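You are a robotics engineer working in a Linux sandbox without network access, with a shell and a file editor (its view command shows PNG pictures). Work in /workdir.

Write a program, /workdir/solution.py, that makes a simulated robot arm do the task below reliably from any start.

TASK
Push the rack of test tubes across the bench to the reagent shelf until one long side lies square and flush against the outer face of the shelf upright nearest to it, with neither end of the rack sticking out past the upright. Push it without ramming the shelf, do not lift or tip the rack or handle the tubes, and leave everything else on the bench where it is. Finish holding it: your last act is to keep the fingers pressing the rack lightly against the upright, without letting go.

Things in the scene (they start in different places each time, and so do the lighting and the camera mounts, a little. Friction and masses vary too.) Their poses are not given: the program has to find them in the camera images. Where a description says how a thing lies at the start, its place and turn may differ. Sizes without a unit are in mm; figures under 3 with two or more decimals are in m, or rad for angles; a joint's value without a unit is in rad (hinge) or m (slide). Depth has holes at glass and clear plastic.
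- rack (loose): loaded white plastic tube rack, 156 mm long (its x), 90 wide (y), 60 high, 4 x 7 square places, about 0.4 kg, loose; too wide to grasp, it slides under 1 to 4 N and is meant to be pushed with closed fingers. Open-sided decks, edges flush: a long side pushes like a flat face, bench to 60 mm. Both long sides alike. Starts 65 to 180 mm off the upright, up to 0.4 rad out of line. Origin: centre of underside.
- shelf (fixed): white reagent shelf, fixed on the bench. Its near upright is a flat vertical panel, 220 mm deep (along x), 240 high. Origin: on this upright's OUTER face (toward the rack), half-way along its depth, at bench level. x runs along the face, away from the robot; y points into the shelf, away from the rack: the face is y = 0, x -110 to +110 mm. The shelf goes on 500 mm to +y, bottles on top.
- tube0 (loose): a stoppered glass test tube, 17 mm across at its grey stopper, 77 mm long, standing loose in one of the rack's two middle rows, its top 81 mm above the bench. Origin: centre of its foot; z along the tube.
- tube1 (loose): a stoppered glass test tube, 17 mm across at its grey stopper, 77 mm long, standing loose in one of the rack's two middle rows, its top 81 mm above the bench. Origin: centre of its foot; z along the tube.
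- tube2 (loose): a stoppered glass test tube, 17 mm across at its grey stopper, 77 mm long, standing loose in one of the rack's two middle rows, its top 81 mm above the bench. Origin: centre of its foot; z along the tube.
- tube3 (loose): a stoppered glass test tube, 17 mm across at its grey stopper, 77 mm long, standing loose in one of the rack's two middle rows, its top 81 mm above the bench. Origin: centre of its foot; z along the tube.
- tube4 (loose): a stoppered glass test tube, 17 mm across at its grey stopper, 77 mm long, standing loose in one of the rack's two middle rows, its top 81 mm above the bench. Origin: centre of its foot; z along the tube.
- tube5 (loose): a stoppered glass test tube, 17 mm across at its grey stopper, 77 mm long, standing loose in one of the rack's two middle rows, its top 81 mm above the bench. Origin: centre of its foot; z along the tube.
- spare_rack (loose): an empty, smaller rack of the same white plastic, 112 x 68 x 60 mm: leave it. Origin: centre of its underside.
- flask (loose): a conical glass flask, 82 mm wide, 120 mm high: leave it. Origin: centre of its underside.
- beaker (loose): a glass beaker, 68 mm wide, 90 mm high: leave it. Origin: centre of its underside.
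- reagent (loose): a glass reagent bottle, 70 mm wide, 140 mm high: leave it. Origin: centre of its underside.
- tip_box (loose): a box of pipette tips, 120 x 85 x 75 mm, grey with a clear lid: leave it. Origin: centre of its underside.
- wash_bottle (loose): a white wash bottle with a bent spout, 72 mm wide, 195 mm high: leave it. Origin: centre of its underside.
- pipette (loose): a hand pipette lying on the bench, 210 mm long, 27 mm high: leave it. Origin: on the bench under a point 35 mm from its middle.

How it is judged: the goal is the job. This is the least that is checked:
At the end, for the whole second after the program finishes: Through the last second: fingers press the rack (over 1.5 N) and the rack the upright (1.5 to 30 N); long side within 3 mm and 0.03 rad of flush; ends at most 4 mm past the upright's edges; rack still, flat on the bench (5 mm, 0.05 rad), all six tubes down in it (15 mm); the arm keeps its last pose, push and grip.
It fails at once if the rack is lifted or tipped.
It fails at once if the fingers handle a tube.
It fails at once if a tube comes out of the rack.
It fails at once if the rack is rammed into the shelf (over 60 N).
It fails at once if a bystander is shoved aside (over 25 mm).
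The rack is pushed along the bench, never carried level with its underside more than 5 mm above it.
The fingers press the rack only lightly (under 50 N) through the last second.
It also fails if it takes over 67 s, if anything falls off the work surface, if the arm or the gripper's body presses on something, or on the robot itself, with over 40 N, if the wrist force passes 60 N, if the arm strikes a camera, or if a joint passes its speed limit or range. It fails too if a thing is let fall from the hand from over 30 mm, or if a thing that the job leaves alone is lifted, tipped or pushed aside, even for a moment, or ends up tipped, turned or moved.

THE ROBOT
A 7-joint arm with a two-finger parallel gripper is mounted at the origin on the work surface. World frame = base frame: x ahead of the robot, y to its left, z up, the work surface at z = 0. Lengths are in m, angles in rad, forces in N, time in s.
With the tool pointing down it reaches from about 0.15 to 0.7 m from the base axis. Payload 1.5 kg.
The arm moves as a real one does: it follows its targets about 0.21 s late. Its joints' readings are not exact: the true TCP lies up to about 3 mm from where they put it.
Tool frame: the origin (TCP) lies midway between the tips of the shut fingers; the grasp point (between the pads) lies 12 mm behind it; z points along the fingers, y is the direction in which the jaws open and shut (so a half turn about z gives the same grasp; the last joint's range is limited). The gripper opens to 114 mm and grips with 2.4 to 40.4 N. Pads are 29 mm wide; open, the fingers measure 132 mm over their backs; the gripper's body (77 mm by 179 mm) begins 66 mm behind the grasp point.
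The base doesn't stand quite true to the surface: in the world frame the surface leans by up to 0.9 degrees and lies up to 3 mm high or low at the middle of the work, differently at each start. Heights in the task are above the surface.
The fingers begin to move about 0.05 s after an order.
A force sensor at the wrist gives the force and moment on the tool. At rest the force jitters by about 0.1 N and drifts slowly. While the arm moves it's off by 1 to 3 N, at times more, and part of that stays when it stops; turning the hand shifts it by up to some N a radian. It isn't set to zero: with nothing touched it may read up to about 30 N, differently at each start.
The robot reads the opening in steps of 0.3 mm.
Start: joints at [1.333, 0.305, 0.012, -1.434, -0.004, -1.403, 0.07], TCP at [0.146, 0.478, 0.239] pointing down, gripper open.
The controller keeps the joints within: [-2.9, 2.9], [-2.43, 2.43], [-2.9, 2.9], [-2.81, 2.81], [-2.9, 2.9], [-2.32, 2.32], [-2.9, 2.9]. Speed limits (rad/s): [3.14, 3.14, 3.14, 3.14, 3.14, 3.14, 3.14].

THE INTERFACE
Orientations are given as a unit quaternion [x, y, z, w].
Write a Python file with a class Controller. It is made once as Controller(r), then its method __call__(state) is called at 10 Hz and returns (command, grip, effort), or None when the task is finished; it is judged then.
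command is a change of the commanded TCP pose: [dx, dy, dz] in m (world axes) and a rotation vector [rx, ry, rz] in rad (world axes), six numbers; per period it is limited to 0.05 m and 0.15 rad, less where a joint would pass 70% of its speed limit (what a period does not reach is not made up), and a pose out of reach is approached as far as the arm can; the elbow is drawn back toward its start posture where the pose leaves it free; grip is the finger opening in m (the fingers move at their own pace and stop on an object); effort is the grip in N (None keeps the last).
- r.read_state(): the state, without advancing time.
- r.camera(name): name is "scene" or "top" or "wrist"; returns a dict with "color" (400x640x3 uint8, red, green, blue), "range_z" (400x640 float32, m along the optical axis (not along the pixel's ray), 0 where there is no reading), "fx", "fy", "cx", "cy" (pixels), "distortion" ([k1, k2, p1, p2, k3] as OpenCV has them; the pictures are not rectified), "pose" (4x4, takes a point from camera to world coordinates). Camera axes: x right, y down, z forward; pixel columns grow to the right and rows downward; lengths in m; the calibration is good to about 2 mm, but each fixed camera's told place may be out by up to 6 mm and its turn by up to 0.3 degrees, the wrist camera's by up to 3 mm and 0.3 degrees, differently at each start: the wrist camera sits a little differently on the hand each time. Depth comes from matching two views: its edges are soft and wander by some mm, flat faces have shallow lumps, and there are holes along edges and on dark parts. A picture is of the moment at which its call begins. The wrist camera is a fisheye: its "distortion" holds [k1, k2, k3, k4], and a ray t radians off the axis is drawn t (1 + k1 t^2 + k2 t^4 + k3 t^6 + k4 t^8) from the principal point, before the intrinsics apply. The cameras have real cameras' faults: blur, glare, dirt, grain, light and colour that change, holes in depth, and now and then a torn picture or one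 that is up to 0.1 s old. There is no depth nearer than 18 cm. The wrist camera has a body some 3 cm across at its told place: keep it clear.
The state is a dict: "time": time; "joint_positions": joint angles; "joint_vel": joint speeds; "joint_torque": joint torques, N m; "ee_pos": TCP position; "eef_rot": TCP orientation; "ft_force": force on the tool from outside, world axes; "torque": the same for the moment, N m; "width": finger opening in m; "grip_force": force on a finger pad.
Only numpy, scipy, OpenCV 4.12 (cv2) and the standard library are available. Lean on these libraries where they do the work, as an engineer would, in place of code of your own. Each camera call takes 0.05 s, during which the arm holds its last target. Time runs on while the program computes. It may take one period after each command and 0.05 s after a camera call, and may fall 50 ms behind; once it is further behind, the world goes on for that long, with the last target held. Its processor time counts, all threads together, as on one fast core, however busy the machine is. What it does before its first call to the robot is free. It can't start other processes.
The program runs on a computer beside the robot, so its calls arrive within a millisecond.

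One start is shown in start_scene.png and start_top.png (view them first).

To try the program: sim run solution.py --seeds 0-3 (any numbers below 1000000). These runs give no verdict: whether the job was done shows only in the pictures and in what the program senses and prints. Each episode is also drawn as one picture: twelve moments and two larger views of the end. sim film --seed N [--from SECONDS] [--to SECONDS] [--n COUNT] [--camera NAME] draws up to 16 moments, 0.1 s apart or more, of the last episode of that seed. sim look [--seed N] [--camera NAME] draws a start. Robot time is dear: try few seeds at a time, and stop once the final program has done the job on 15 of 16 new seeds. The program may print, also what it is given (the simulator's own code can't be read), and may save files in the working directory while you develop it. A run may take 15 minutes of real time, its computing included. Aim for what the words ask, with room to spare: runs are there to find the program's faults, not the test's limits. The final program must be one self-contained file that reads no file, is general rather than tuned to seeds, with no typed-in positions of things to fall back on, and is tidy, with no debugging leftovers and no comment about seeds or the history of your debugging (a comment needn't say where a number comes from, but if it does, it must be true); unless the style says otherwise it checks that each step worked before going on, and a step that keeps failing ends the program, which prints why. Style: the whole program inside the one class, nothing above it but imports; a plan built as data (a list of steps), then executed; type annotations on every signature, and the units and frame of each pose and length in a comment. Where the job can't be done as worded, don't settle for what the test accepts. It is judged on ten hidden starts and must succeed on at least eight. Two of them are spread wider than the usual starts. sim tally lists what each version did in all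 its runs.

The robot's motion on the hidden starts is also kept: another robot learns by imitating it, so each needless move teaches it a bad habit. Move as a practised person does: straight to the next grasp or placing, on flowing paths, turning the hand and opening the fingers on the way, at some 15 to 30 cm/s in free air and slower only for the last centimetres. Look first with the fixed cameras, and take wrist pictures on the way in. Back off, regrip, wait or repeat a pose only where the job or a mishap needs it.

View /workdir/start_scene.png

View /workdir/start_top.png

```bash
cd /workdir; ls -la; sim --help; sim run --help; sim look --help; sim film --help; python3 -c "import numpy, scipy, cv2; print(numpy.__version__, scipy.__version__, cv2.__version__)"; python3 -c "import matplotlib"; nproc
```

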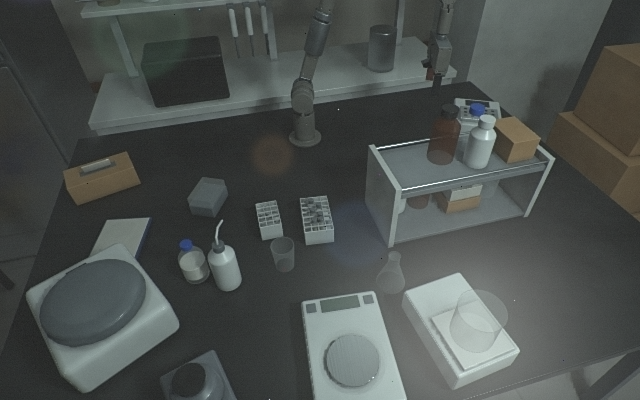

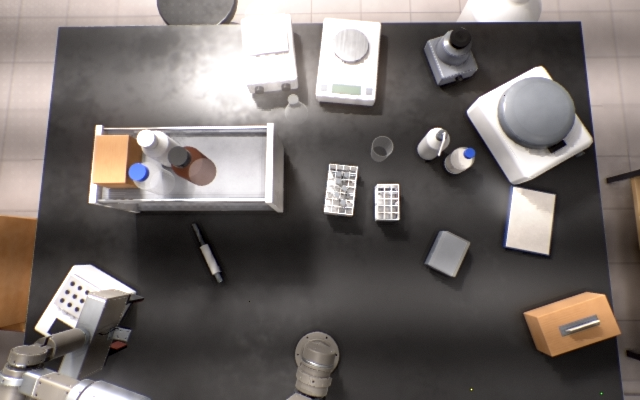

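```text
total 648
drwxr-xr-x  3 agent agent   4096 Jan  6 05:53 .
drwxr-xr-x 23 root  root    4096 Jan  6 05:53 ..
drwxr-xr-x  2 agent agent   4096 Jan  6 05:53 pics
-rw-r--r--  1 agent agent 329576 Jan  1  1970 start_scene.png
-rw-r--r--  1 agent agent 316139 Jan  1  1970 start_top.png
usage: sim [-h] {run,look,film,tally} ...

positional arguments:
  {run,look,film,tally}

options:
  -h, --help            show this help message and exit
usage: sim run [-h] [--seeds SEEDS] [--film] program

positional arguments:
  program

options:
  -h, --help     show this help message and exit
  --seeds SEEDS
  --film
usage: sim look [-h] [--seed SEED] [--camera CAMERA]

options:
  -h, --help       show this help message and exit
  --seed SEED
  --camera CAMERA
usage: sim film [-h] [--seed SEED] [--from START] [--to STOP] [--n N]
                [--camera CAMERA]

options:
  -h, --help       show this help message and exit
  --seed SEED
  --from START
  --to STOP
  --n N
  --camera CAMERA
2.3.5 1.16.1 4.12.0
4
Traceback (most recent call last):
  File "<string>", line 1, in <module>
    import matplotlib
ModuleNotFoundError: No module named 'matplotlib'
```

```bash
cd /workdir; mkdir -p data; cat > grab.py <<'E'
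import numpy as np, pickle, os, time
class Controller:
    def __init__(s, r):
        s.r=r
    def __call__(s, st):
        d={'state':st}
        for n in ['top','scene','wrist']:
            d[n]=[s.r.camera(n) for _ in range(3)]
        k=0
        while os.path.exists(f'data/g{k}.pkl'): k+=1
        import zlib
        name=f'data/g_{zlib.crc32(d["top"][0]["pose"].tobytes())}.pkl'
        pickle.dump(d,open(name,'wb'))
        print(name, st)
        for n in ['top','scene','wrist']:
            print(n,{k:v for k,v in d[n][0].items() if k not in('color','range_z')})
        return None
E
time sim run grab.py --seeds 0-1; ls data pics
```

```text
seed 0: ran (1.75 s)
  peaks (forces smoothed over 0.04 s; joint_speed as a share of its limit): {'wrist_N': 0.02, 'joint_speed': 0.0}
  printed:
    data/g_1977904532.pkl {'time': 0.0, 'joint_positions': array([ 1.33426902e+00,  3.04901159e-01,  1.45659091e-02, -1.43391983e+00,
            1.24083962e-03, -1.40111661e+00,  6.91669256e-02]), 'joint_vel': array([-0.0013433 , -0.00126584, -0.00166423,  0.00054942,  0.0004327 ,
            0.00261591, -0.000564  ]), 'joint_torque': array([-1.13094846e-01, -2.00515231e+01, -6.57750134e-01,  1.05269740e+01,
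           -4.31221232e-01, -2.53134382e-01,  8.68401412e-03]), 'ee_pos': array([0.14246989, 0.4798456 , 0.23824427]), 'eef_rot': array([ 0.80245526,  0.59670514, -0.00118126, -0.00267253]), 'ft_force': array([  7.16019244,  14.03511434, -23.52624495]), 'torque': array([ 0.35188427, -0.4390648 , -0.15654642]), 'grip_force': 0.0, 'width': 0.11416299999999999}
    top {'fx': 363.0833333333333, 'fy': 362.6333333333334, 'cx': 323.55, 'cy': 200.54166666666666, 'distortion': array([-0.05472,  0.05893, -0.00073,  0.0007 , -0.01938]), 'pose': array([[-0.00730791, -0.98586923,  0.16735729,  0.29961146],
           [-0.99995167,  0.00830531,  0.00526054, -0.05978327],
           [-0.00657616, -0.16731076, -0.98588228,  1.18081166],
           [ 0.        ,  0.        ,  0.        ,  1.        ]])}
    scene {'fx': 387.76, 'fy': 387.22, 'cx': 327.84, 'cy': 204.24, 'distortion': array([0., 0., 0., 0., 0.]), 'pose': array([[ 0.25450564,  0.68676505, -0.68086757,  1.37562682],
           [ 0.96698677, -0.17141321,  0.18855794, -0.28501273],
           [ 0.01278531, -0.70637899, -0.70771834,  0.96760298],
           [ 0.        ,  0.        ,  0.        ,  1.        ]])}
    wrist {'fx': 419.3, 'fy': 419.0, 'cx': 319.5, 'cy': 199.5, 'distortion': array([-0.012,  0.   ,  0.   ,  0.   ]), 'pose': array([[ 0.95760279, -0.2746753 , -0.08689288,  0.14271747],
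           [-0.28804624, -0.91822692, -0.27182475,  0.56388689],
           [-0.00512384,  0.28532931, -0.95841585,  0.40444666],
           [ 0.        ,  0.        ,  0.        ,  1.        ]])}
seed 1: ran (1.75 s)
  peaks (forces smoothed over 0.04 s; joint_speed as a share of its limit): {'wrist_N': 0.29, 'joint_speed': 0.0}
  printed:
    data/g_2750749776.pkl {'time': 0.0, 'joint_positions': array([ 1.33500485e+00,  3.04921207e-01,  1.46401762e-02, -1.43874686e+00,
            1.21758778e-03, -1.39990119e+00,  7.02123039e-02]), 'joint_vel': array([-0.00322284,  0.00022091, -0.00151148,  0.00242265, -0.0195596 ,
           -0.0047828 , -0.00810963]), 'joint_torque': array([-3.08893882e-01, -1.98175377e+01, -5.89905600e-01,  8.29251156e+00,
           -3.65252431e-01, -1.16261124e-02,  4.25539353e-03]), 'ee_pos': array([0.14176362, 0.47854301, 0.23646481]), 'eef_rot': array([ 0.80252395,  0.59661255, -0.00256084, -0.00148811]), 'ft_force': array([  2.16554601, -13.18527875,  -6.06130438]), 'torque': array([-0.14949203,  0.0376411 , -0.14979834]), 'grip_force': 0.0, 'width': 0.11416299999999999}
    top {'fx': 363.0833333333333, 'fy': 362.6333333333334, 'cx': 323.55, 'cy': 200.54166666666666, 'distortion': array([-0.05472,  0.05893, -0.00073,  0.0007 , -0.01938]), 'pose': array([[-1.99284159e-02, -9.86312048e-01,  1.63680796e-01,
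             2.96715668e-01],
           [-9.99796140e-01,  2.01909481e-02, -5.97376128e-05,
            -3.83647456e-02],
           [-3.24595053e-03, -1.63648619e-01, -9.86513352e-01,
             1.20156663e+00],
           [ 0.00000000e+00,  0.00000000e+00,  0.00000000e+00,
             1.00000000e+00]])}
    scene {'fx': 387.76, 'fy': 387.22, 'cx': 327.84, 'cy': 204.24, 'distortion': array([0., 0., 0., 0., 0.]), 'pose': array([[ 0.28121508,  0.6587971 , -0.6977854 ,  1.38962424],
           [ 0.95963873, -0.19047448,  0.20691296, -0.29758087],
           [ 0.00340334, -0.72780894, -0.68577151,  0.91770143],
           [ 0.        ,  0.        ,  0.        ,  1.        ]])}
    wrist {'fx': 419.3, 'fy': 419.0, 'cx': 319.5, 'cy': 199.5, 'distortion': array([-0.012,  0.   ,  0.   ,  0.   ]), 'pose': array([[ 0.95752151, -0.27467666, -0.08777978,  0.14217725],
           [-0.28832085, -0.91708208, -0.27537526,  0.56314091],
           [-0.0048621 ,  0.28898648, -0.95732083,  0.40230862],
           [ 0.        ,  0.        ,  0.        ,  1.        ]])}
2 run
data:
g_1977904532.pkl
g_2750749776.pkl

pics:

real	0m7.199s
user	0m0.017s
sys	0m0.013s
```

```bash
cd /workdir; sim run grab.py --seeds 2-13 | grep -E "^seed|data/" | cut -c1-40 > map.txt; cat map.txt; python3 - <<'E'
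import re,os
names=['data/g_1977904532.pkl','data/g_2750749776.pkl']+re.findall(r'data/g_\d+\.pkl',open('map.txt').read())
for i,n in enumerate(names): os.rename(n,f'data/s{i}.pkl')
import pickle,cv2,numpy as np
ims=[pickle.load(open(f'data/s{i}.pkl','rb'))['top'][0]['color'][:,:,::-1] for i in range(14)]
cv2.imwrite('pics/tops0.png',np.vstack([np.hstack(ims[i:i+3]) for i in (0,3,6)]))
cv2.imwrite('pics/tops1.png',np.vstack([np.hstack((ims+ims)[i:i+3]) for i in (9,12)]))
E
ls pics
```

View /workdir/pics/tops0.png

View /workdir/pics/tops1.png

```text
seed 2: ran (1.75 s)
    data/g_2672135698.pkl {'time': 0.0, 
seed 3: ran (1.75 s)
    data/g_3988324389.pkl {'time': 0.0, 
seed 4: ran (1.75 s)
    data/g_713731703.pkl {'time': 0.0, '
seed 5: ran (1.75 s)
    data/g_693032870.pkl {'time': 0.0, '
seed 6: ran (1.75 s)
    data/g_3763598799.pkl {'time': 0.0, 
seed 7: ran (1.75 s)
    data/g_1011873210.pkl {'time': 0.0, 
seed 8: ran (1.75 s)
    data/g_3173438207.pkl {'time': 0.0, 
seed 9: ran (1.75 s)
    data/g_1017288177.pkl {'time': 0.0, 
seed 10: ran (1.75 s)
    data/g_3317978339.pkl {'time': 0.0, 
seed 11: ran (1.75 s)
    data/g_2835638408.pkl {'time': 0.0, 
seed 12: ran (1.75 s)
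    data/g_3117600727.pkl {'time': 0.0, 
seed 13: ran (1.75 s)
    data/g_1461703865.pkl {'time': 0.0, 
tops0.png
tops1.png
```

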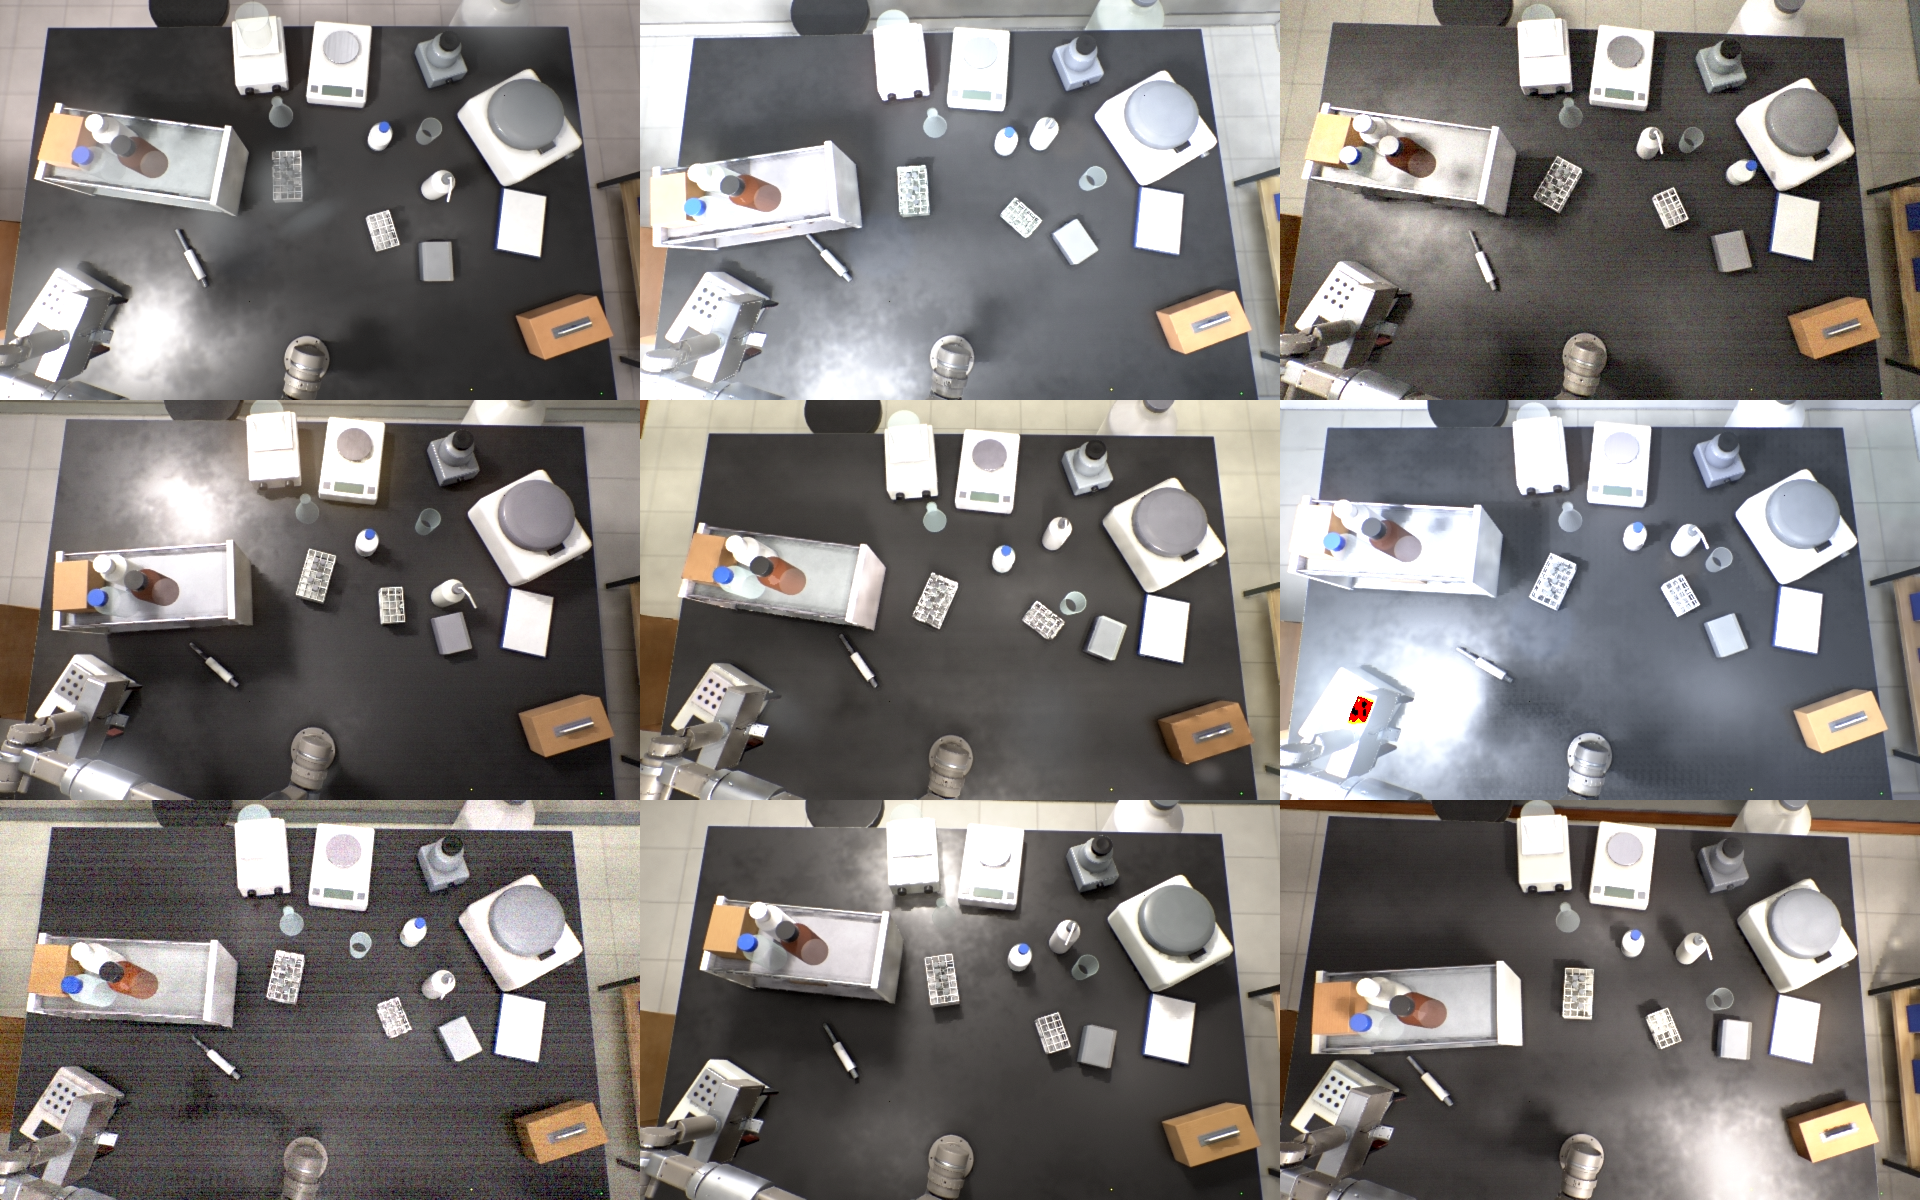

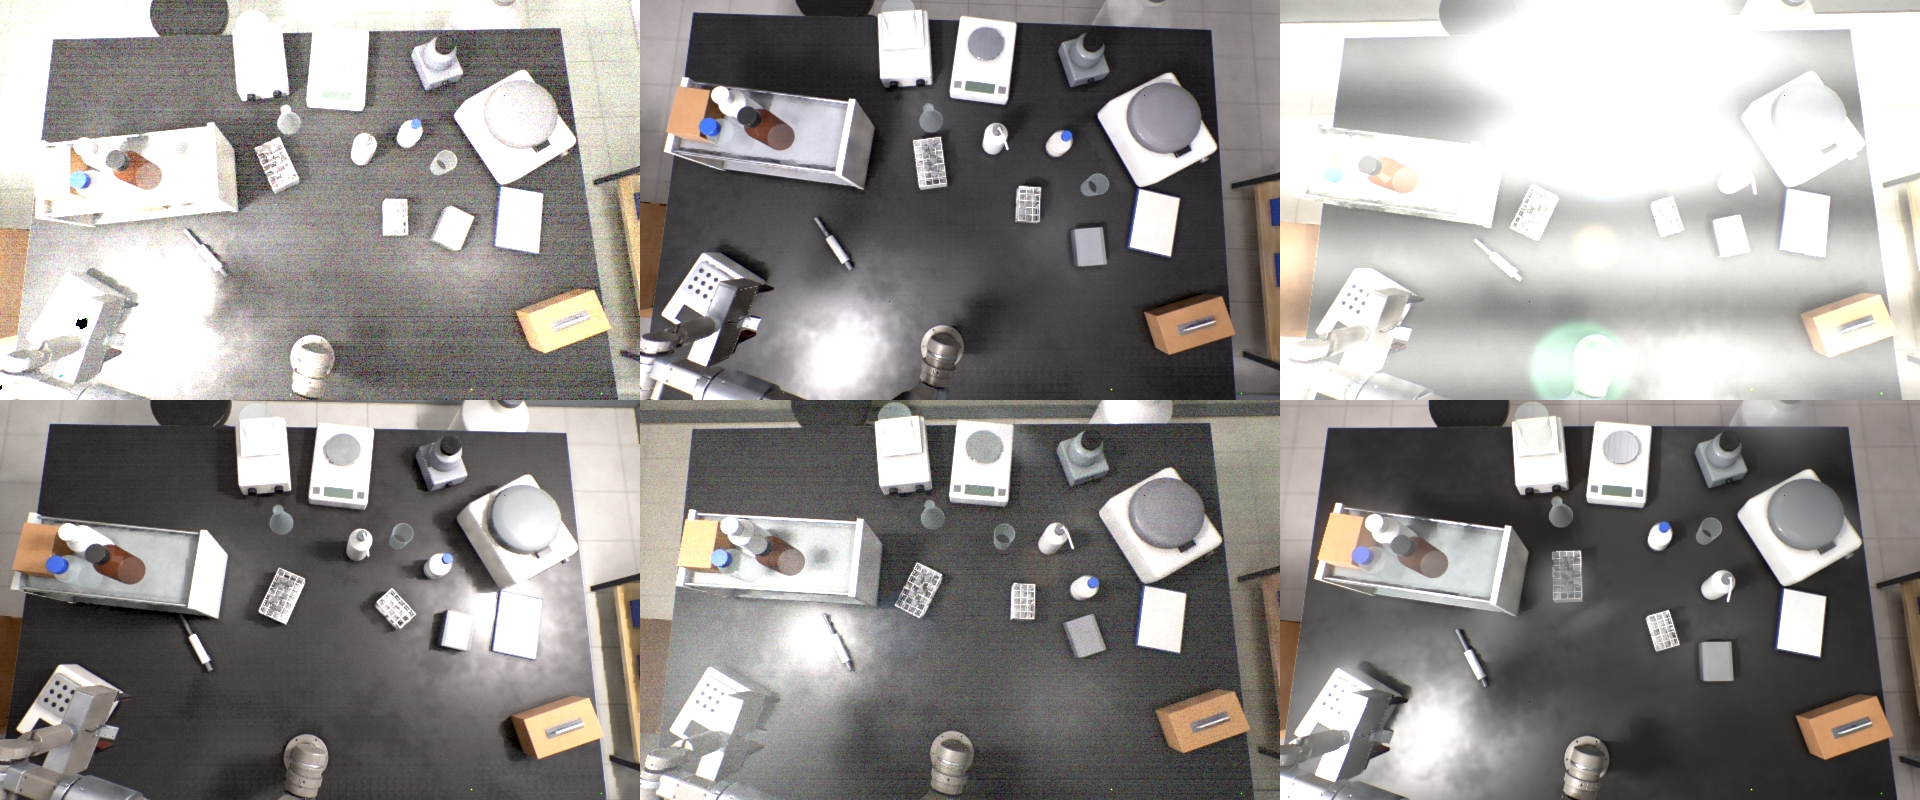

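```bash
cd /workdir; cat > util.py <<'E'
import pickle,cv2,numpy as np
def load(i): return pickle.load(open(f'data/s{i}.pkl','rb'))
def cloud(c,fish=False):
    K=np.array([[c['fx'],0,c['cx']],[0,c['fy'],c['cy']],[0,0,1]])
    u,v=np.meshgrid(np.arange(640.),np.arange(400.))
    p=np.stack([u,v],-1).reshape(-1,1,2)
    n=(cv2.fisheye.undistortPoints(p,K,c['distortion']) if fish else cv2.undistortPoints(p,K,c['distortion'])).reshape(400,640,2)
    z=c['range_z']
    P=np.dstack([n*z[...,None],z])@c['pose'][:3,:3].T+c['pose'][:3,3]
    P[z==0]=np.nan
    return P
def hcol(h,lo=-0.02,hi=0.12):
    im=cv2.applyColorMap(np.clip(np.nan_to_num((h-lo)/(hi-lo))*255,0,255).astype(np.uint8),cv2.COLORMAP_TURBO)
    im[np.isnan(h)]=0
    return im
E
python3 - <<'E'
from util import *
rows=[]
for i in (0,9,11):
    d=load(i)
    rows.append(np.hstack([hcol(cloud(d['top'][0])[...,2]),hcol(cloud(d['scene'][0])[...,2]),d['scene'][0]['color'][:,:,::-1]]))
cv2.imwrite('pics/a.png',np.vstack(rows))
d=load(0)
cv2.imwrite('pics/b.png',np.hstack([d['wrist'][0]['color'][:,:,::-1],hcol(cloud(d['wrist'][0],True)[...,2])]))
E
```

View /workdir/pics/a.png

View /workdir/pics/b.png

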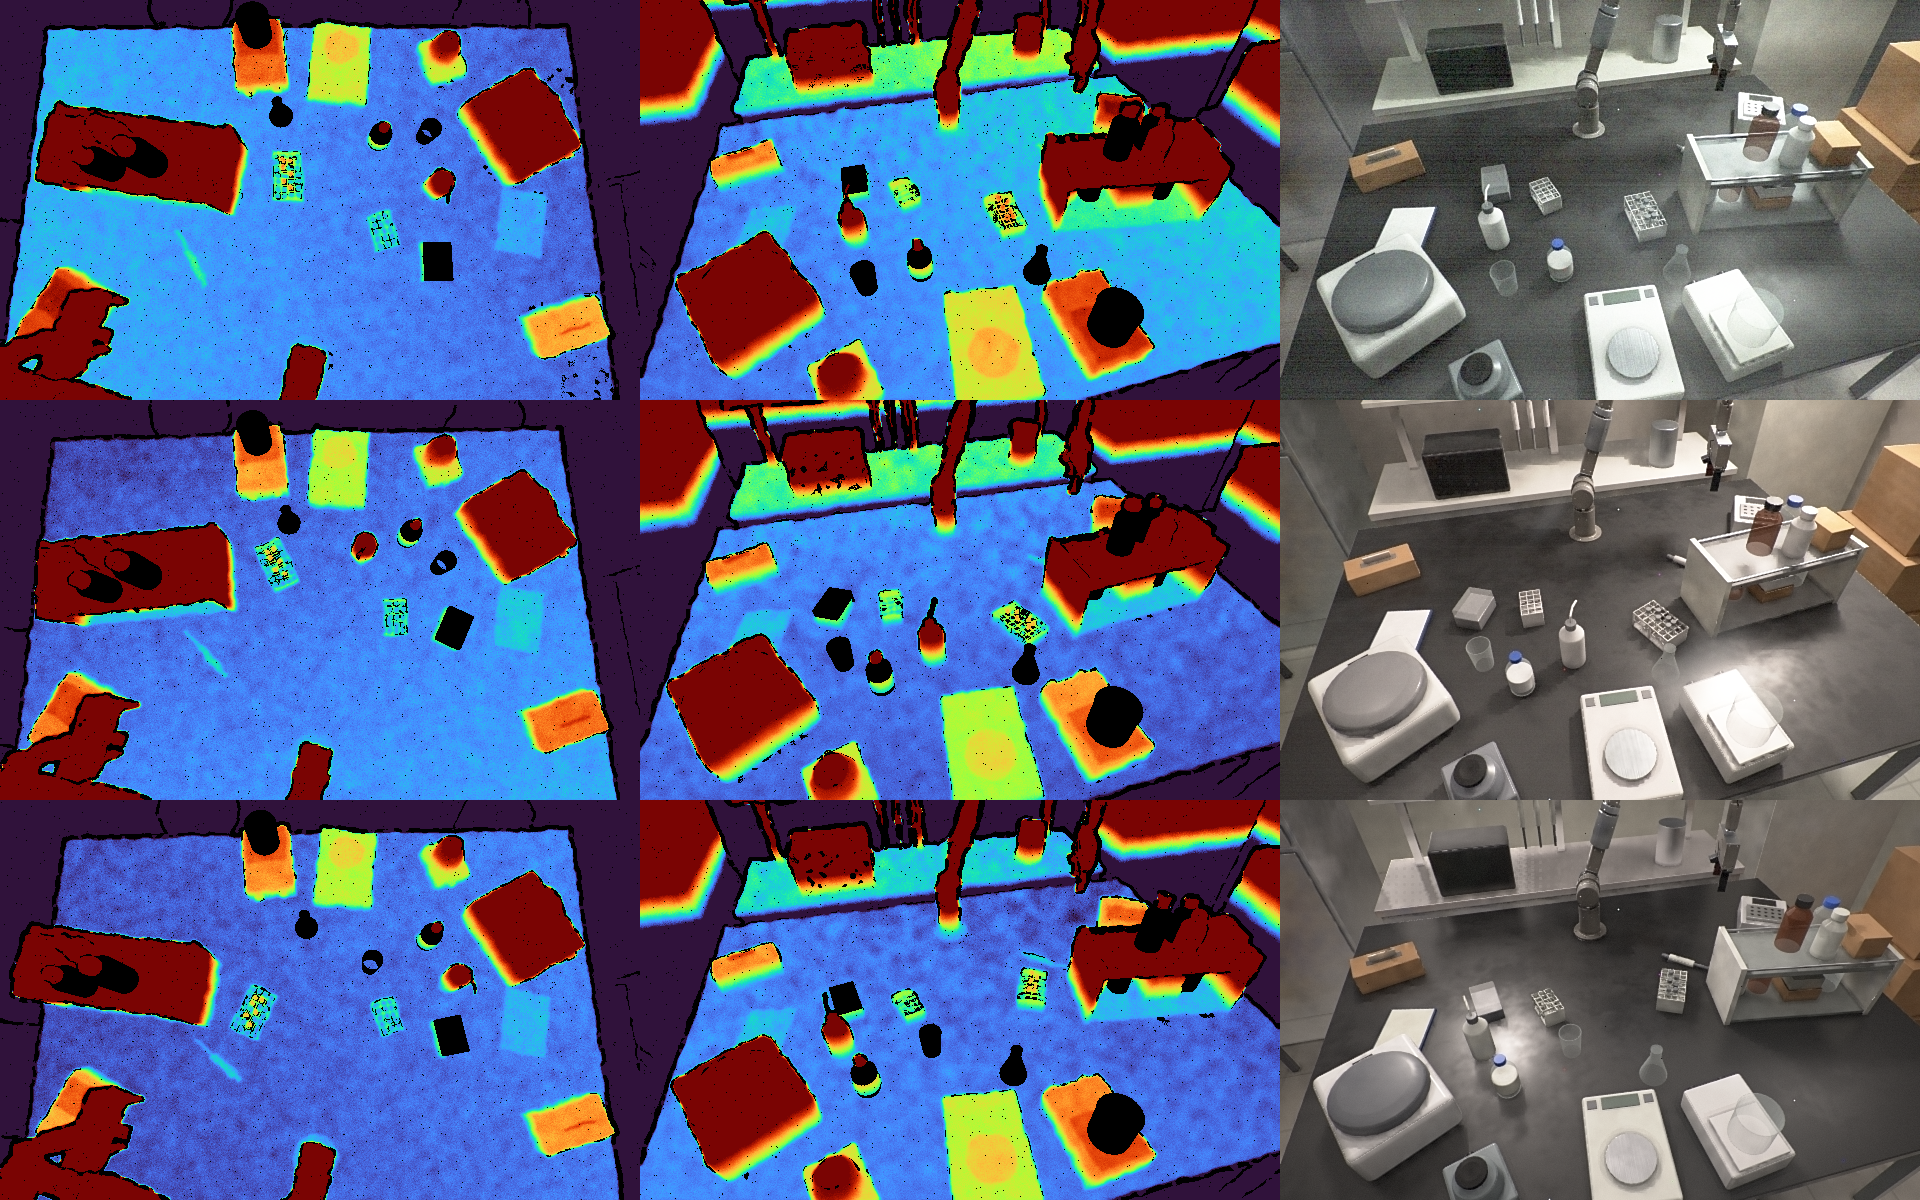

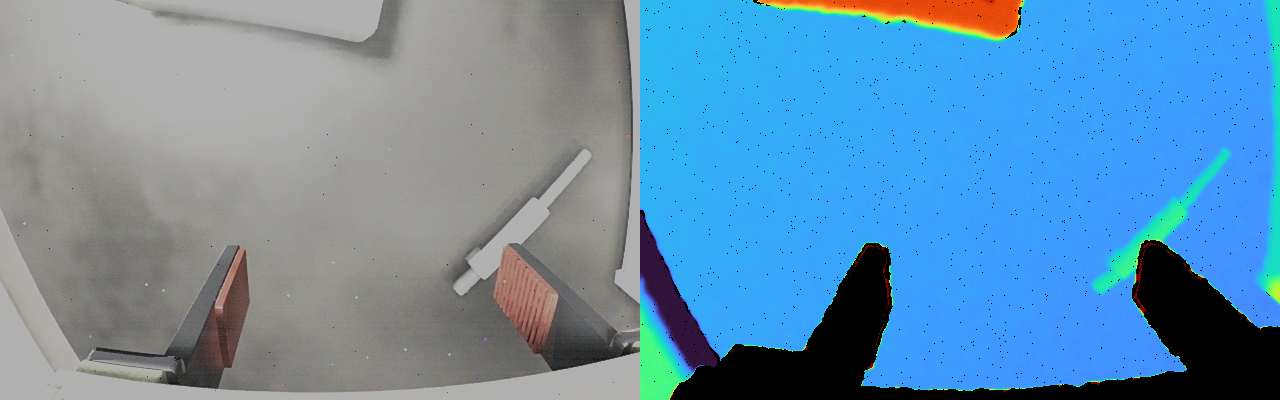

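```bash
cd /workdir; python3 - <<'E'
from util import *
from scipy.spatial.transform import Rotation as R
d=load(0); st=d['state']
T=np.eye(4);T[:3,:3]=R.from_quat(st['eef_rot']).as_matrix();T[:3,3]=st['ee_pos']
print(np.round(np.linalg.inv(T)@d['wrist'][0]['pose'],4))
rows=[]
for i in (2,10):
    d=load(i)
    z=lambda im,b:cv2.resize(im[b[0]:b[1],b[2]:b[3]],None,fx=4,fy=4,interpolation=cv2.INTER_NEAREST)
    b=(110,230,190,330);b2=(140,260,330,470)
    rows.append(np.hstack([z(d['top'][0]['color'][:,:,::-1],b),z(hcol(cloud(d['top'][0])[...,2]),b),z(hcol(cloud(d['top'][1])[...,2]),b),z(hcol(cloud(d['scene'][0])[...,2],hi=.26),b2)]))
cv2.imwrite('pics/a.png',np.vstack(rows))
# plan view
ims=[]
for i in (2,10):
    d=load(i)
    im=np.zeros((700,900,3),np.uint8)
    for n,col in (('top',(0,255,0)),('scene',(0,0,255))):
        P=cloud(d[n][0]).reshape(-1,3);P=P[(P[:,2]>0.03)&(P[:,2]<0.19)]
        r=((0.8-P[:,0])*1000).astype(int);c=((0.5-P[:,1])*1000).astype(int)
        k=(r>=0)&(r<700)&(c>=0)&(c<900); im[r[k],c[k]]=col
    ims.append(cv2.dilate(im,np.ones((2,2))))
cv2.imwrite('pics/b.png',np.hstack(ims))
E
```

View /workdir/pics/a.png

View /workdir/pics/b.png

```text
[[-2.000e-04 -9.581e-01 -2.866e-01  8.080e-02]
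 [ 1.000e+00 -3.000e-04  5.000e-04 -2.490e-02]
 [-6.000e-04 -2.866e-01  9.581e-01 -1.660e-01]
 [ 0.000e+00  0.000e+00  0.000e+00  1.000e+00]]
```

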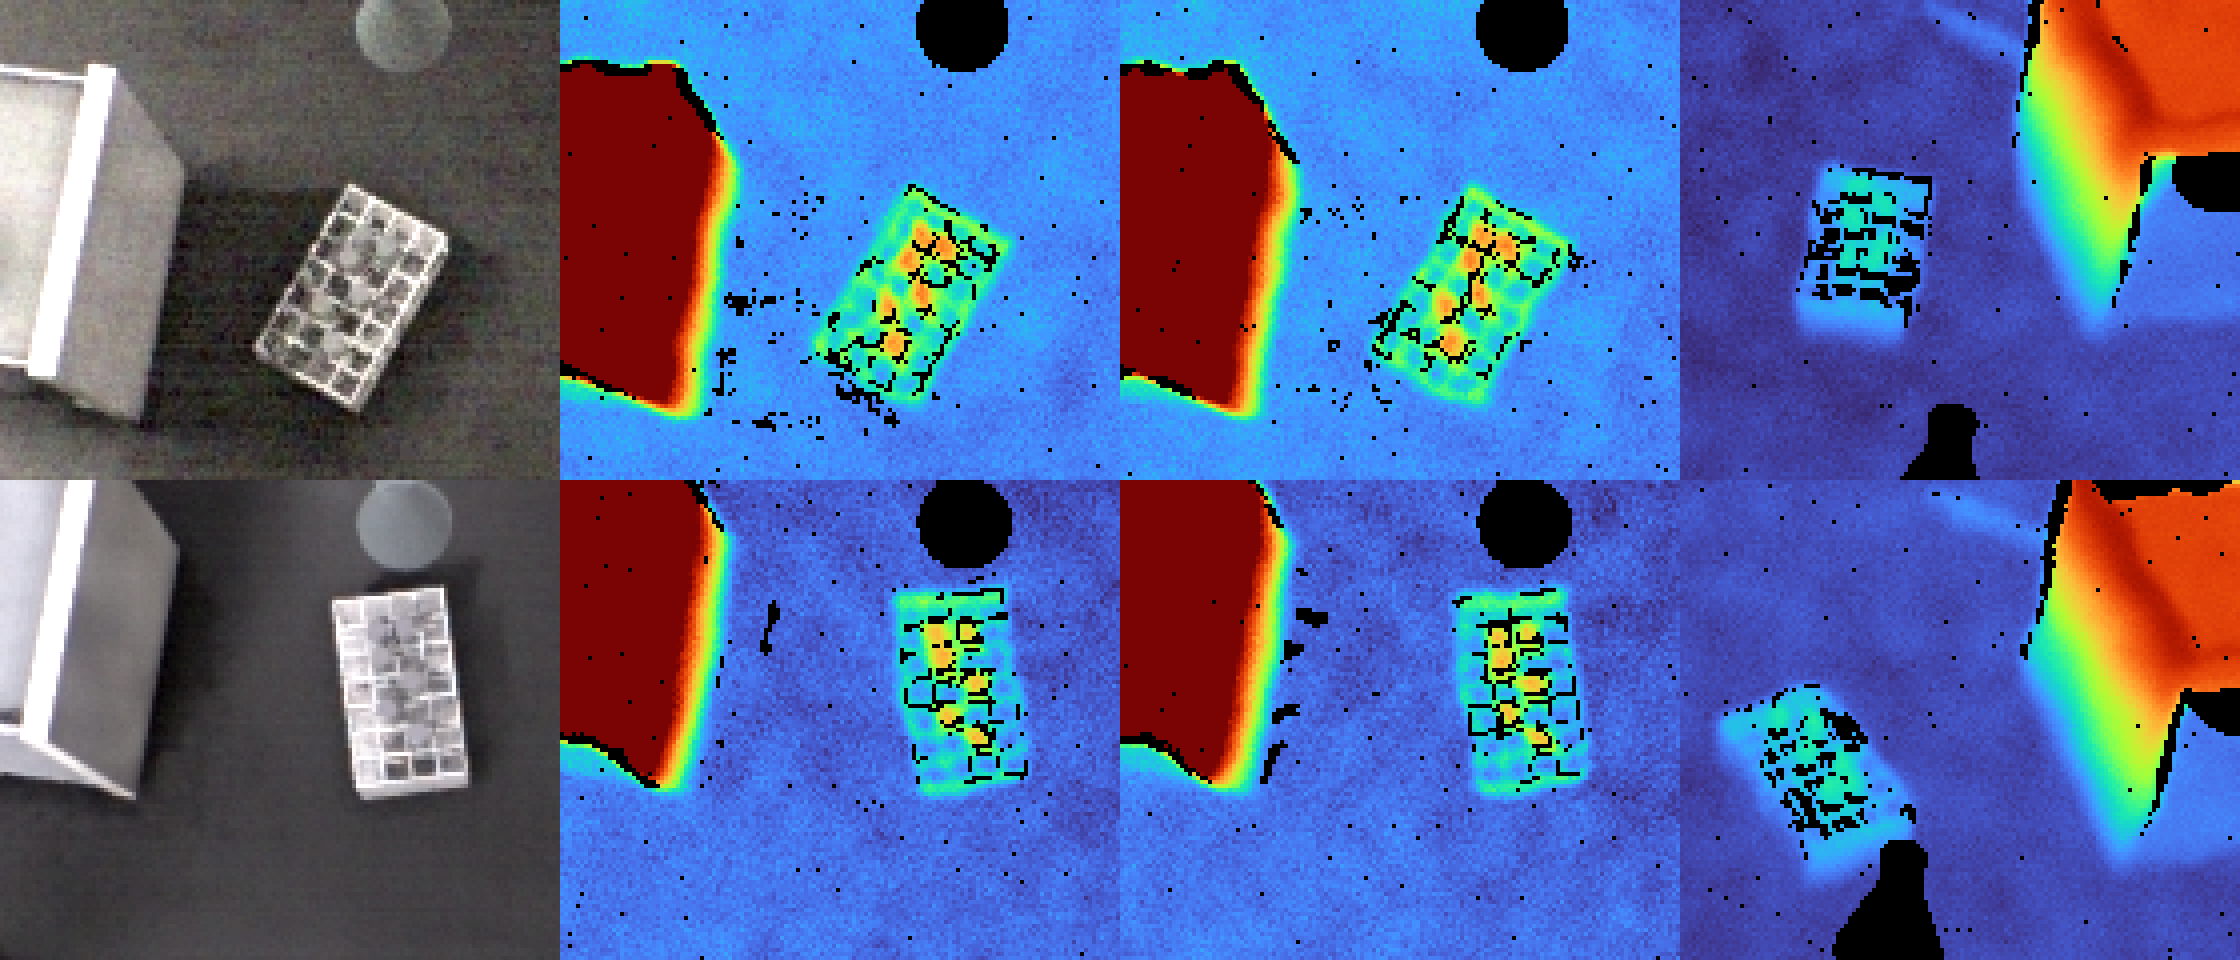

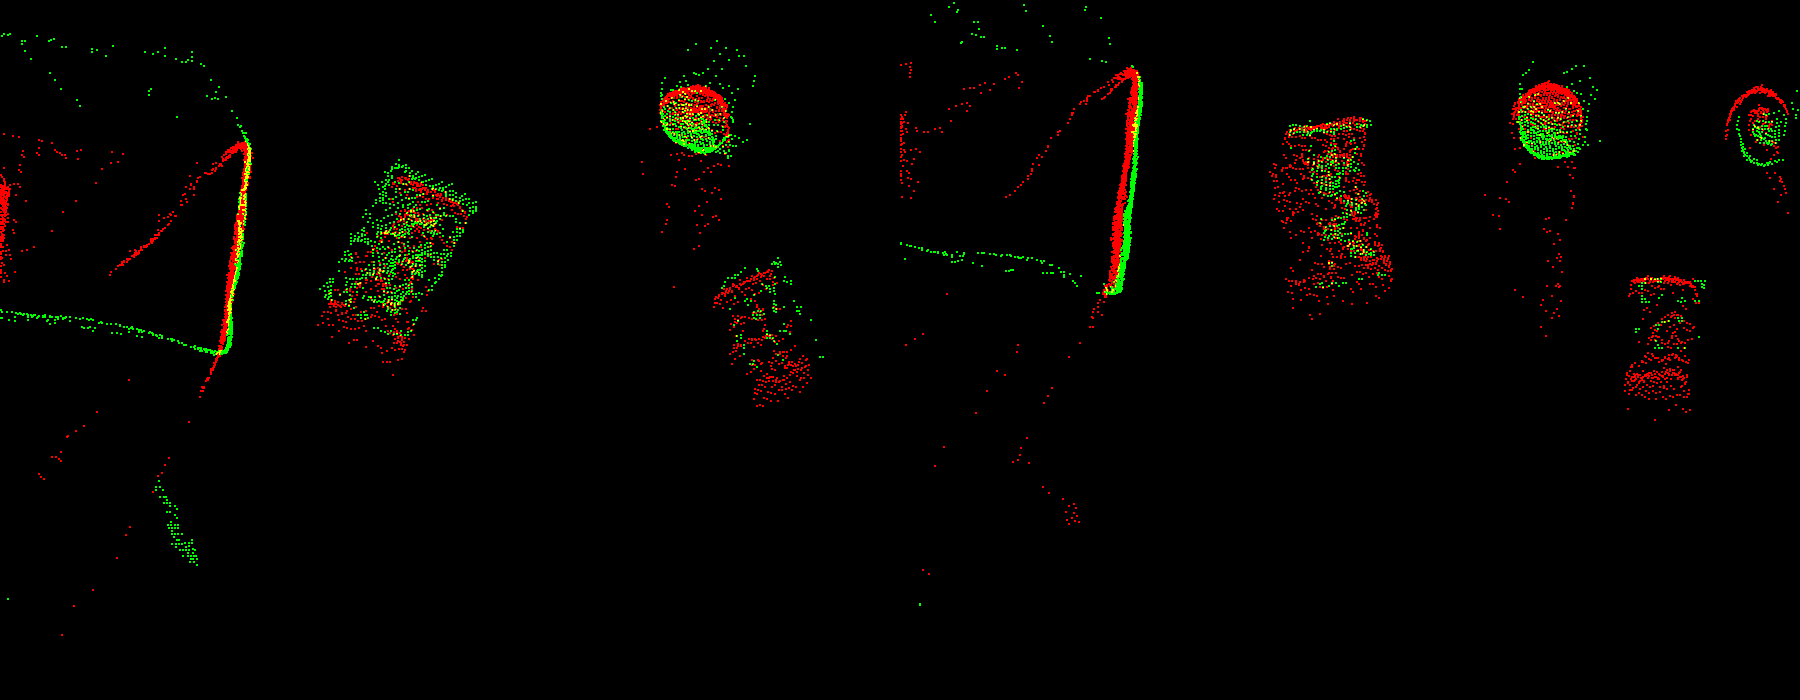

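```bash
cd /workdir; cat > per.py <<'E'
import numpy as np, cv2
from util import cloud
def rot(a): return np.array([[np.cos(a),-np.sin(a)],[np.sin(a),np.cos(a)]])
def merge(cs):
    z=np.stack([c['range_z'] for c in cs]); n=(z>0).sum(0)
    z=np.sort(z,0); m=np.take_along_axis(z,np.clip(len(cs)-1-(n-1)//2,0,len(cs)-1)[None],0)[0]
    return {**cs[0],'range_z':m}
def plane(P):
    p=P[::4,::4].reshape(-1,3); p=p[(abs(p[:,2])<0.03)&(np.hypot(p[:,0]-.4,p[:,1])<0.45)]
    A=np.c_[p[:,:2],np.ones(len(p))]; k=np.ones(len(p),bool)
    for t in (0.012,0.006,0.004):
        c=np.linalg.lstsq(A[k],p[k,2],rcond=None)[0]; k=abs(A@c-p[:,2])<t
    return c
def lev(P,c):
    Q=P.copy(); Q[...,2]-=P[...,0]*c[0]+P[...,1]*c[1]+c[2]; return Q
def rack(Q,cam):
    h=Q[...,2]
    m=((h>0.012)&(h<0.3)).astype(np.uint8)
    m=cv2.morphologyEx(m,cv2.MORPH_CLOSE,np.ones((5,5),np.uint8))
    m=cv2.morphologyEx(m,cv2.MORPH_OPEN,np.ones((3,3),np.uint8))
    n,lab,st,_=cv2.connectedComponentsWithStats(m)
    best=None;o=cam['pose'][:3,3]
    for i in range(1,n):
        if not 400<st[i,4]<4000: continue
        p=Q[lab==i];p=p[np.isfinite(p[:,2])]
        top=np.percentile(p[:,2],98)
        q=o[:2]+(p[:,:2]-o[:2])*((o[2]-0.05)/(o[2]-p[:,2]))[:,None]
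        (x,y),(a,b),t=cv2.minAreaRect(q.astype(np.float32)); t=np.radians(t)
        if a<b: a,b,t=b,a,t+np.pi/2
        e=abs(a-.16)+abs(b-.094)+abs(top-.075)
        if best is None or e<best[0]: best=(e,x,y,(t+np.pi/2)%np.pi-np.pi/2,a,b,top)
    return best
def shelf(Q,Qs,rk):
    p=Q.reshape(-1,3); t=p[(p[:,2]>0.195)&(p[:,2]<0.255)]
    g=np.zeros((400,400),np.uint8); ij=np.floor((t[:,:2]+1)/0.005).astype(int); ij=ij[((ij>=0)&(ij<400)).all(1)]
    g[ij[:,0],ij[:,1]]=1
    g=cv2.morphologyEx(g,cv2.MORPH_OPEN,np.ones((3,3),np.uint8))
    n,lab,st,_=cv2.connectedComponentsWithStats(g); i=1+np.argmax(st[1:,4])
    q=(np.argwhere(lab==i)+.5)*.005-1
    c,(a,b),t=cv2.minAreaRect(q.astype(np.float32)); t=np.radians(t)
    if a>b: a,b,t=b,a,t+np.pi/2
    t=(t+np.pi/2)%np.pi-np.pi/2
    o=np.array(c)-rot(t)[:,1]*b/2
    out=[(o,t,a,b)]
    for X in (Q,Qs):
        p=X.reshape(-1,3); p=p[(p[:,2]>.03)&(p[:,2]<.255)]
        oo,tt=o.copy(),t
        for w in (.03,.012,.006):
            l=(p[:,:2]-oo)@rot(tt); k=(abs(l[:,0])<.09)&(abs(l[:,1])<w)&(p[:,2]<.2)
            s,b0=np.polyfit(l[k,0],l[k,1],1); oo=oo+rot(tt)[:,1]*b0; tt+=np.arctan(s)
        l=(p[:,:2]-oo)@rot(tt); k=(abs(l[:,0])<.15)&(abs(l[:,1])<.006)
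        lo,hi=np.percentile(l[k,0],[2,98])
        k2=(abs(l[:,0])<.15)&(l[:,1]>0)&(l[:,1]<.02)&(p[:,2]>.222)
        lo2,hi2=np.percentile(l[k2,0],[2,98])
        out.append((oo+rot(tt)[:,0]*(lo+hi)/2,tt,hi-lo,(lo2+hi2-lo-hi)/2,hi2-lo2))
    return out
if __name__=='__main__':
    from util import *
    np.set_printoptions(precision=3,suppress=True)
    for i in range(14):
        d=load(i); ct=merge(d['top']); cs=merge(d['scene'])
        P=cloud(ct);c=plane(P);Q=lev(P,c);Ps=cloud(cs);c2=plane(Ps);Qs=lev(Ps,c2)
        rk=rack(Q,ct); sh=shelf(Q,Qs,rk)
        o,t=sh[1][:2]
        l=(np.array(rk[1:3])-o)@rot(t)
        p=np.vstack([Q.reshape(-1,3),Qs.reshape(-1,3)]);p=p[p[:,2]>.1]; lr=(p[:,:2]-rk[1:3])@rot(rk[3]); k=(abs(lr[:,0])<.1)&(lr[:,1]<-.05)&(lr[:,1]>-.4)
        print(i,'plane',c,c2,'z',c@[.45,0,1]*1e3//.1/10,c2@[.45,0,1]*1e3//.1/10,'rack',np.array(rk),'\n   rel',l,round(rk[3]-t,3),'clear',(-np.percentile(lr[k,1],99.5)-.045).round(3) if k.any() else None,'\n   ',[np.hstack(s) for s in sh])
E
python3 per.py
```

```text
0 plane [-0.001  0.01   0.005] [-0.005  0.012  0.013] z 4.6 10.8 rack [ 0.015  0.574  0.061 -0.004  0.167  0.101  0.074] 
   rel [ 0.038 -0.149] 0.143 clear 0.243 
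    [array([ 0.559,  0.207, -0.156,  0.221,  0.502]), array([ 0.558,  0.214, -0.148,  0.21 , -0.001,  0.206]), array([ 0.552,  0.214, -0.175,  0.216,  0.004,  0.208])]
1 plane [-0.014  0.005  0.009] [-0.013  0.002  0.   ] z 2.3 -5.5 rack [0.02  0.527 0.125 0.026 0.171 0.102 0.074] 
   rel [-0.024 -0.189] -0.12 clear None 
    [array([0.527, 0.31 , 0.139, 0.218, 0.504]), array([ 0.523,  0.315,  0.146,  0.211, -0.001,  0.201]), array([0.533, 0.311, 0.138, 0.208, 0.001, 0.212])]
2 plane [0.005 0.011 0.001] [ 0.003  0.015 -0.006] z 3.6 -4.1 rack [ 0.021  0.546  0.098 -0.512  0.167  0.107  0.074] 
   rel [ 0.013 -0.163] -0.395 clear None 
    [array([ 0.553,  0.256, -0.124,  0.219,  0.5  ]), array([ 0.552,  0.262, -0.117,  0.207, -0.   ,  0.205]), array([ 0.55 ,  0.265, -0.129,  0.208, -0.002,  0.211])]
3 plane [ 0.015  0.001 -0.006] [ 0.017  0.003 -0.008] z 0.4 -0.7 rack [ 0.025  0.553  0.    -0.232  0.175  0.102  0.073] 
   rel [ 0.036 -0.221] -0.323 clear 0.342 
    [array([0.499, 0.212, 0.083, 0.223, 0.502]), array([ 0.497,  0.217,  0.091,  0.212, -0.002,  0.204]), array([ 0.507,  0.218,  0.085,  0.206, -0.001,  0.203])]
4 plane [-0.011 -0.002  0.001] [-0.012 -0.002  0.011] z -3.9 5.6 rack [ 0.022  0.497  0.061 -0.363  0.171  0.104  0.074] 
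   rel [ 0.014 -0.192] -0.233 clear None 
    [array([ 0.511,  0.249, -0.119,  0.217,  0.353]), array([ 0.507,  0.253, -0.13 ,  0.207,  0.001,  0.203]), array([ 0.511,  0.252, -0.114,  0.206,  0.002,  0.202])]
5 plane [-0.001  0.013 -0.003] [-0.004  0.012  0.007] z -3.4 5.3 rack [ 0.026  0.552  0.113 -0.43   0.171  0.108  0.076] 
   rel [-0.049 -0.19 ] -0.367 clear None 
    [array([ 0.615,  0.292, -0.077,  0.221,  0.502]), array([ 0.612,  0.299, -0.062,  0.206, -0.   ,  0.208]), array([ 0.625,  0.294, -0.052,  0.201, -0.003,  0.205])]
6 plane [-0.01  -0.001  0.008] [-0.009  0.002  0.004] z 3.5 -0.5 rack [ 0.029  0.573  0.07  -0.149  0.176  0.106  0.074] 
   rel [ 0.06 -0.17] -0.113 clear None 
    [array([ 0.522,  0.239, -0.043,  0.221,  0.5  ]), array([ 0.519,  0.243, -0.036,  0.209,  0.001,  0.207]), array([ 0.53 ,  0.245, -0.025,  0.203,  0.002,  0.203])]
7 plane [ 0.011  0.011 -0.006] [0.003 0.013 0.001] z -1.7 2.6 rack [0.021 0.553 0.042 0.205 0.172 0.103 0.074] 
   rel [-0.024 -0.151] 0.274 clear 0.192 
    [array([ 0.59 ,  0.186, -0.079,  0.219,  0.508]), array([ 0.587,  0.192, -0.07 ,  0.211, -0.002,  0.203]), array([ 0.593,  0.196, -0.085,  0.207, -0.002,  0.206])]
8 plane [-0.006 -0.     0.005] [-0.003 -0.004 -0.005] z 2.6 -6.5 rack [0.021 0.514 0.026 0.027 0.172 0.102 0.074] 
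   rel [ 0.044 -0.19 ] -0.063 clear 0.307 
    [array([0.454, 0.206, 0.084, 0.221, 0.502]), array([ 0.453,  0.211,  0.089,  0.21 , -0.001,  0.205]), array([0.462, 0.213, 0.077, 0.201, 0.004, 0.202])]
9 plane [-0.009 -0.006  0.005] [-0.009 -0.001  0.005] z 1.1 1.1 rack [0.022 0.625 0.107 0.402 0.174 0.101 0.074] 
   rel [ 0.026 -0.146] 0.331 clear 0.194 
    [array([0.595, 0.247, 0.087, 0.222, 0.504]), array([0.589, 0.251, 0.071, 0.21 , 0.   , 0.203]), array([0.589, 0.253, 0.082, 0.201, 0.001, 0.201])]
10 plane [-0.012  0.01   0.002] [-0.007  0.008  0.005] z -3.0 1.5 rack [0.028 0.596 0.06  0.129 0.176 0.104 0.073] 
   rel [ 0.   -0.21] 0.227 clear 0.135 
    [array([ 0.619,  0.264, -0.113,  0.217,  0.502]), array([ 0.617,  0.268, -0.098,  0.207, -0.   ,  0.201]), array([ 0.622,  0.276, -0.131,  0.212,  0.005,  0.208])]
11 plane [ 0.003 -0.005 -0.004] [ 0.003 -0.005 -0.002] z -3.1 -0.8 rack [ 0.026  0.456  0.195 -0.423  0.172  0.107  0.074] 
   rel [-0.038 -0.146] -0.288 clear None 
    [array([ 0.513,  0.33 , -0.147,  0.218,  0.507]), array([ 0.513,  0.335, -0.135,  0.205, -0.001,  0.203]), array([ 0.521,  0.327, -0.148,  0.208,  0.   ,  0.21 ])]
12 plane [ 0.012 -0.004 -0.006] [ 0.014 -0.01  -0.013] z -0.4 -7.1 rack [ 0.02   0.503  0.086 -0.413  0.169  0.103  0.073] 
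   rel [-0.019 -0.205] -0.321 clear None 
    [array([ 0.544,  0.282, -0.086,  0.218,  0.505]), array([ 0.541,  0.288, -0.092,  0.205, -0.001,  0.201]), array([ 0.55 ,  0.285, -0.116,  0.207, -0.002,  0.208])]
13 plane [-0.005  0.004  0.004] [-0.006  0.003  0.   ] z 1.3 -2.6 rack [ 0.022  0.524  0.107 -0.506  0.166  0.108  0.074] 
   rel [-0.055 -0.144] -0.45 clear None 
    [array([ 0.586,  0.24 , -0.069,  0.217,  0.504]), array([ 0.586,  0.247, -0.055,  0.207, -0.001,  0.205]), array([ 0.586,  0.243, -0.076,  0.2  , -0.004,  0.209])]
```

```bash
cd /workdir; (echo "import pickle"; echo "from scipy.spatial.transform import Rotation as R, Slerp"; sed -n '1p' per.py; sed -n '3,/^def hcol/p' util.py | head -n -1; sed -n '3,/^if __name__/p' per.py | head -n -1; cat <<'E'
class Controller:
    def __init__(s,r): s.r=r; s.g=s.run(); s.log=[]; s.fr=[]
    def __call__(s,st):
        s.st=st
        if not s.log: s.p=st['ee_pos'].copy(); s.R=R.from_quat(st['eef_rot'])
        s.log.append((st,s.p.copy()))
        try: p,Rr=next(s.g)
        except StopIteration:
            pickle.dump((s.log,s.fr,s.info),open('data/exp1.pkl','wb')); return None
        c=np.r_[p-s.p,(Rr*s.R.inv()).as_rotvec()]; s.p=p.copy(); s.R=Rr
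        return c,0.0,20.
    def snap(s): s.fr.append((s.r.read_state(),s.r.camera('wrist')))
    def run(s):
        ct=merge([s.r.camera('top') for _ in range(2)]); cs=s.r.camera('scene')
        P=cloud(ct);c=plane(P);Q=lev(P,c);Ps=cloud(cs);Qs=lev(Ps,plane(Ps))
        rk=rack(Q,ct); o,t=shelf(Q,Qs,rk)[1][:2]; s.info=(c,rk,o,t)
        n=rot(rk[3])[:,1]; xy=np.array(rk[1:3])-n*0.08
        Rg=R.from_euler('z',rk[3])*R.from_euler('x',np.radians(12))*R.from_matrix([[0,1,0],[1,0,0],[0,0,-1]])
        B=np.array([s.p,[.15,.0,.26],[*xy,.26],[*xy,.022]]); sl=Slerp([0,1],R.concatenate([s.R,Rg]))
        N=40
        for i in range(1,N+1):
            u=i/N;u=u*u*(3-2*u)
            if i>14 and i%3==0: s.snap()
            yield np.array([(1-u)**3,3*u*(1-u)**2,3*u*u*(1-u),u**3])@B, sl(min(1,u*1.3))
        for i in range(4): yield s.p,Rg
        s.snap(); s.fr.append((None,s.r.camera('scene'))); s.fr.append((None,s.r.camera('top')))
        f0=s.st['ft_force'].copy(); n3=np.r_[n,0]
        for i in range(200):
            gap=(o-s.p[:2])@rot(t)[:,1]-.105
            if -(s.st['ft_force']-f0)@n3>12 or gap<-.03: break
            if i%3==0: s.snap()
            yield s.p+n3*(.005 if gap>.015 else .0007),Rg
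        for i in range(12): yield s.p,Rg
        s.snap(); s.fr.append((None,s.r.camera('scene'))); s.fr.append((None,s.r.camera('top')))
E
) > exp1.py; sim run exp1.py --seeds 8; ls pics; python3 - <<'E'
import pickle,numpy as np
np.set_printoptions(precision=4,suppress=True,linewidth=200)
log,fr,info=pickle.load(open('data/exp1.pkl','rb'))
for st,p in log: print(round(st['time'],2),p,st['ee_pos'],(st['ft_force']-log[0][0]['ft_force']).round(1),round(st['width'],3),st['joint_positions'].round(2))
E
```

```text
seed 8: stopped at 15.60 s: the program stopped with an error, or used up its computing time (15.6 s)
  peaks (forces smoothed over 0.04 s; joint_speed as a share of its limit): {'wrist_N': 14.06, 'joint_speed': 0.49}
  printed:
    Traceback (most recent call last):
      File "/workdir/exp1.py", line 73, in __call__
        try: p,Rr=next(s.g)
                  ~~~~^^^^^
    StopIteration
    
    During handling of the above exception, another exception occurred:
    
    Traceback (most recent call last):
      File "/workdir/exp1.py", line 75, in __call__
        pickle.dump((s.log,s.fr,s.info),open('data/exp1.pkl','wb')); return None
        ~~~~~~~~~~~^^^^^^^^^^^^^^^^^^^^^^^^^^^^^^^^^^^^^^^^^^^^^^^^
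    OSError: [Errno 27] File too large
seed 8 drawn, picture: /workdir/pics/film_15_8.png
1 run
a.png
b.png
film_15_8.png
tops0.png
tops1.png
Traceback (most recent call last):
  File "<stdin>", line 3, in <module>
_pickle.UnpicklingError: pickle data was truncated
```

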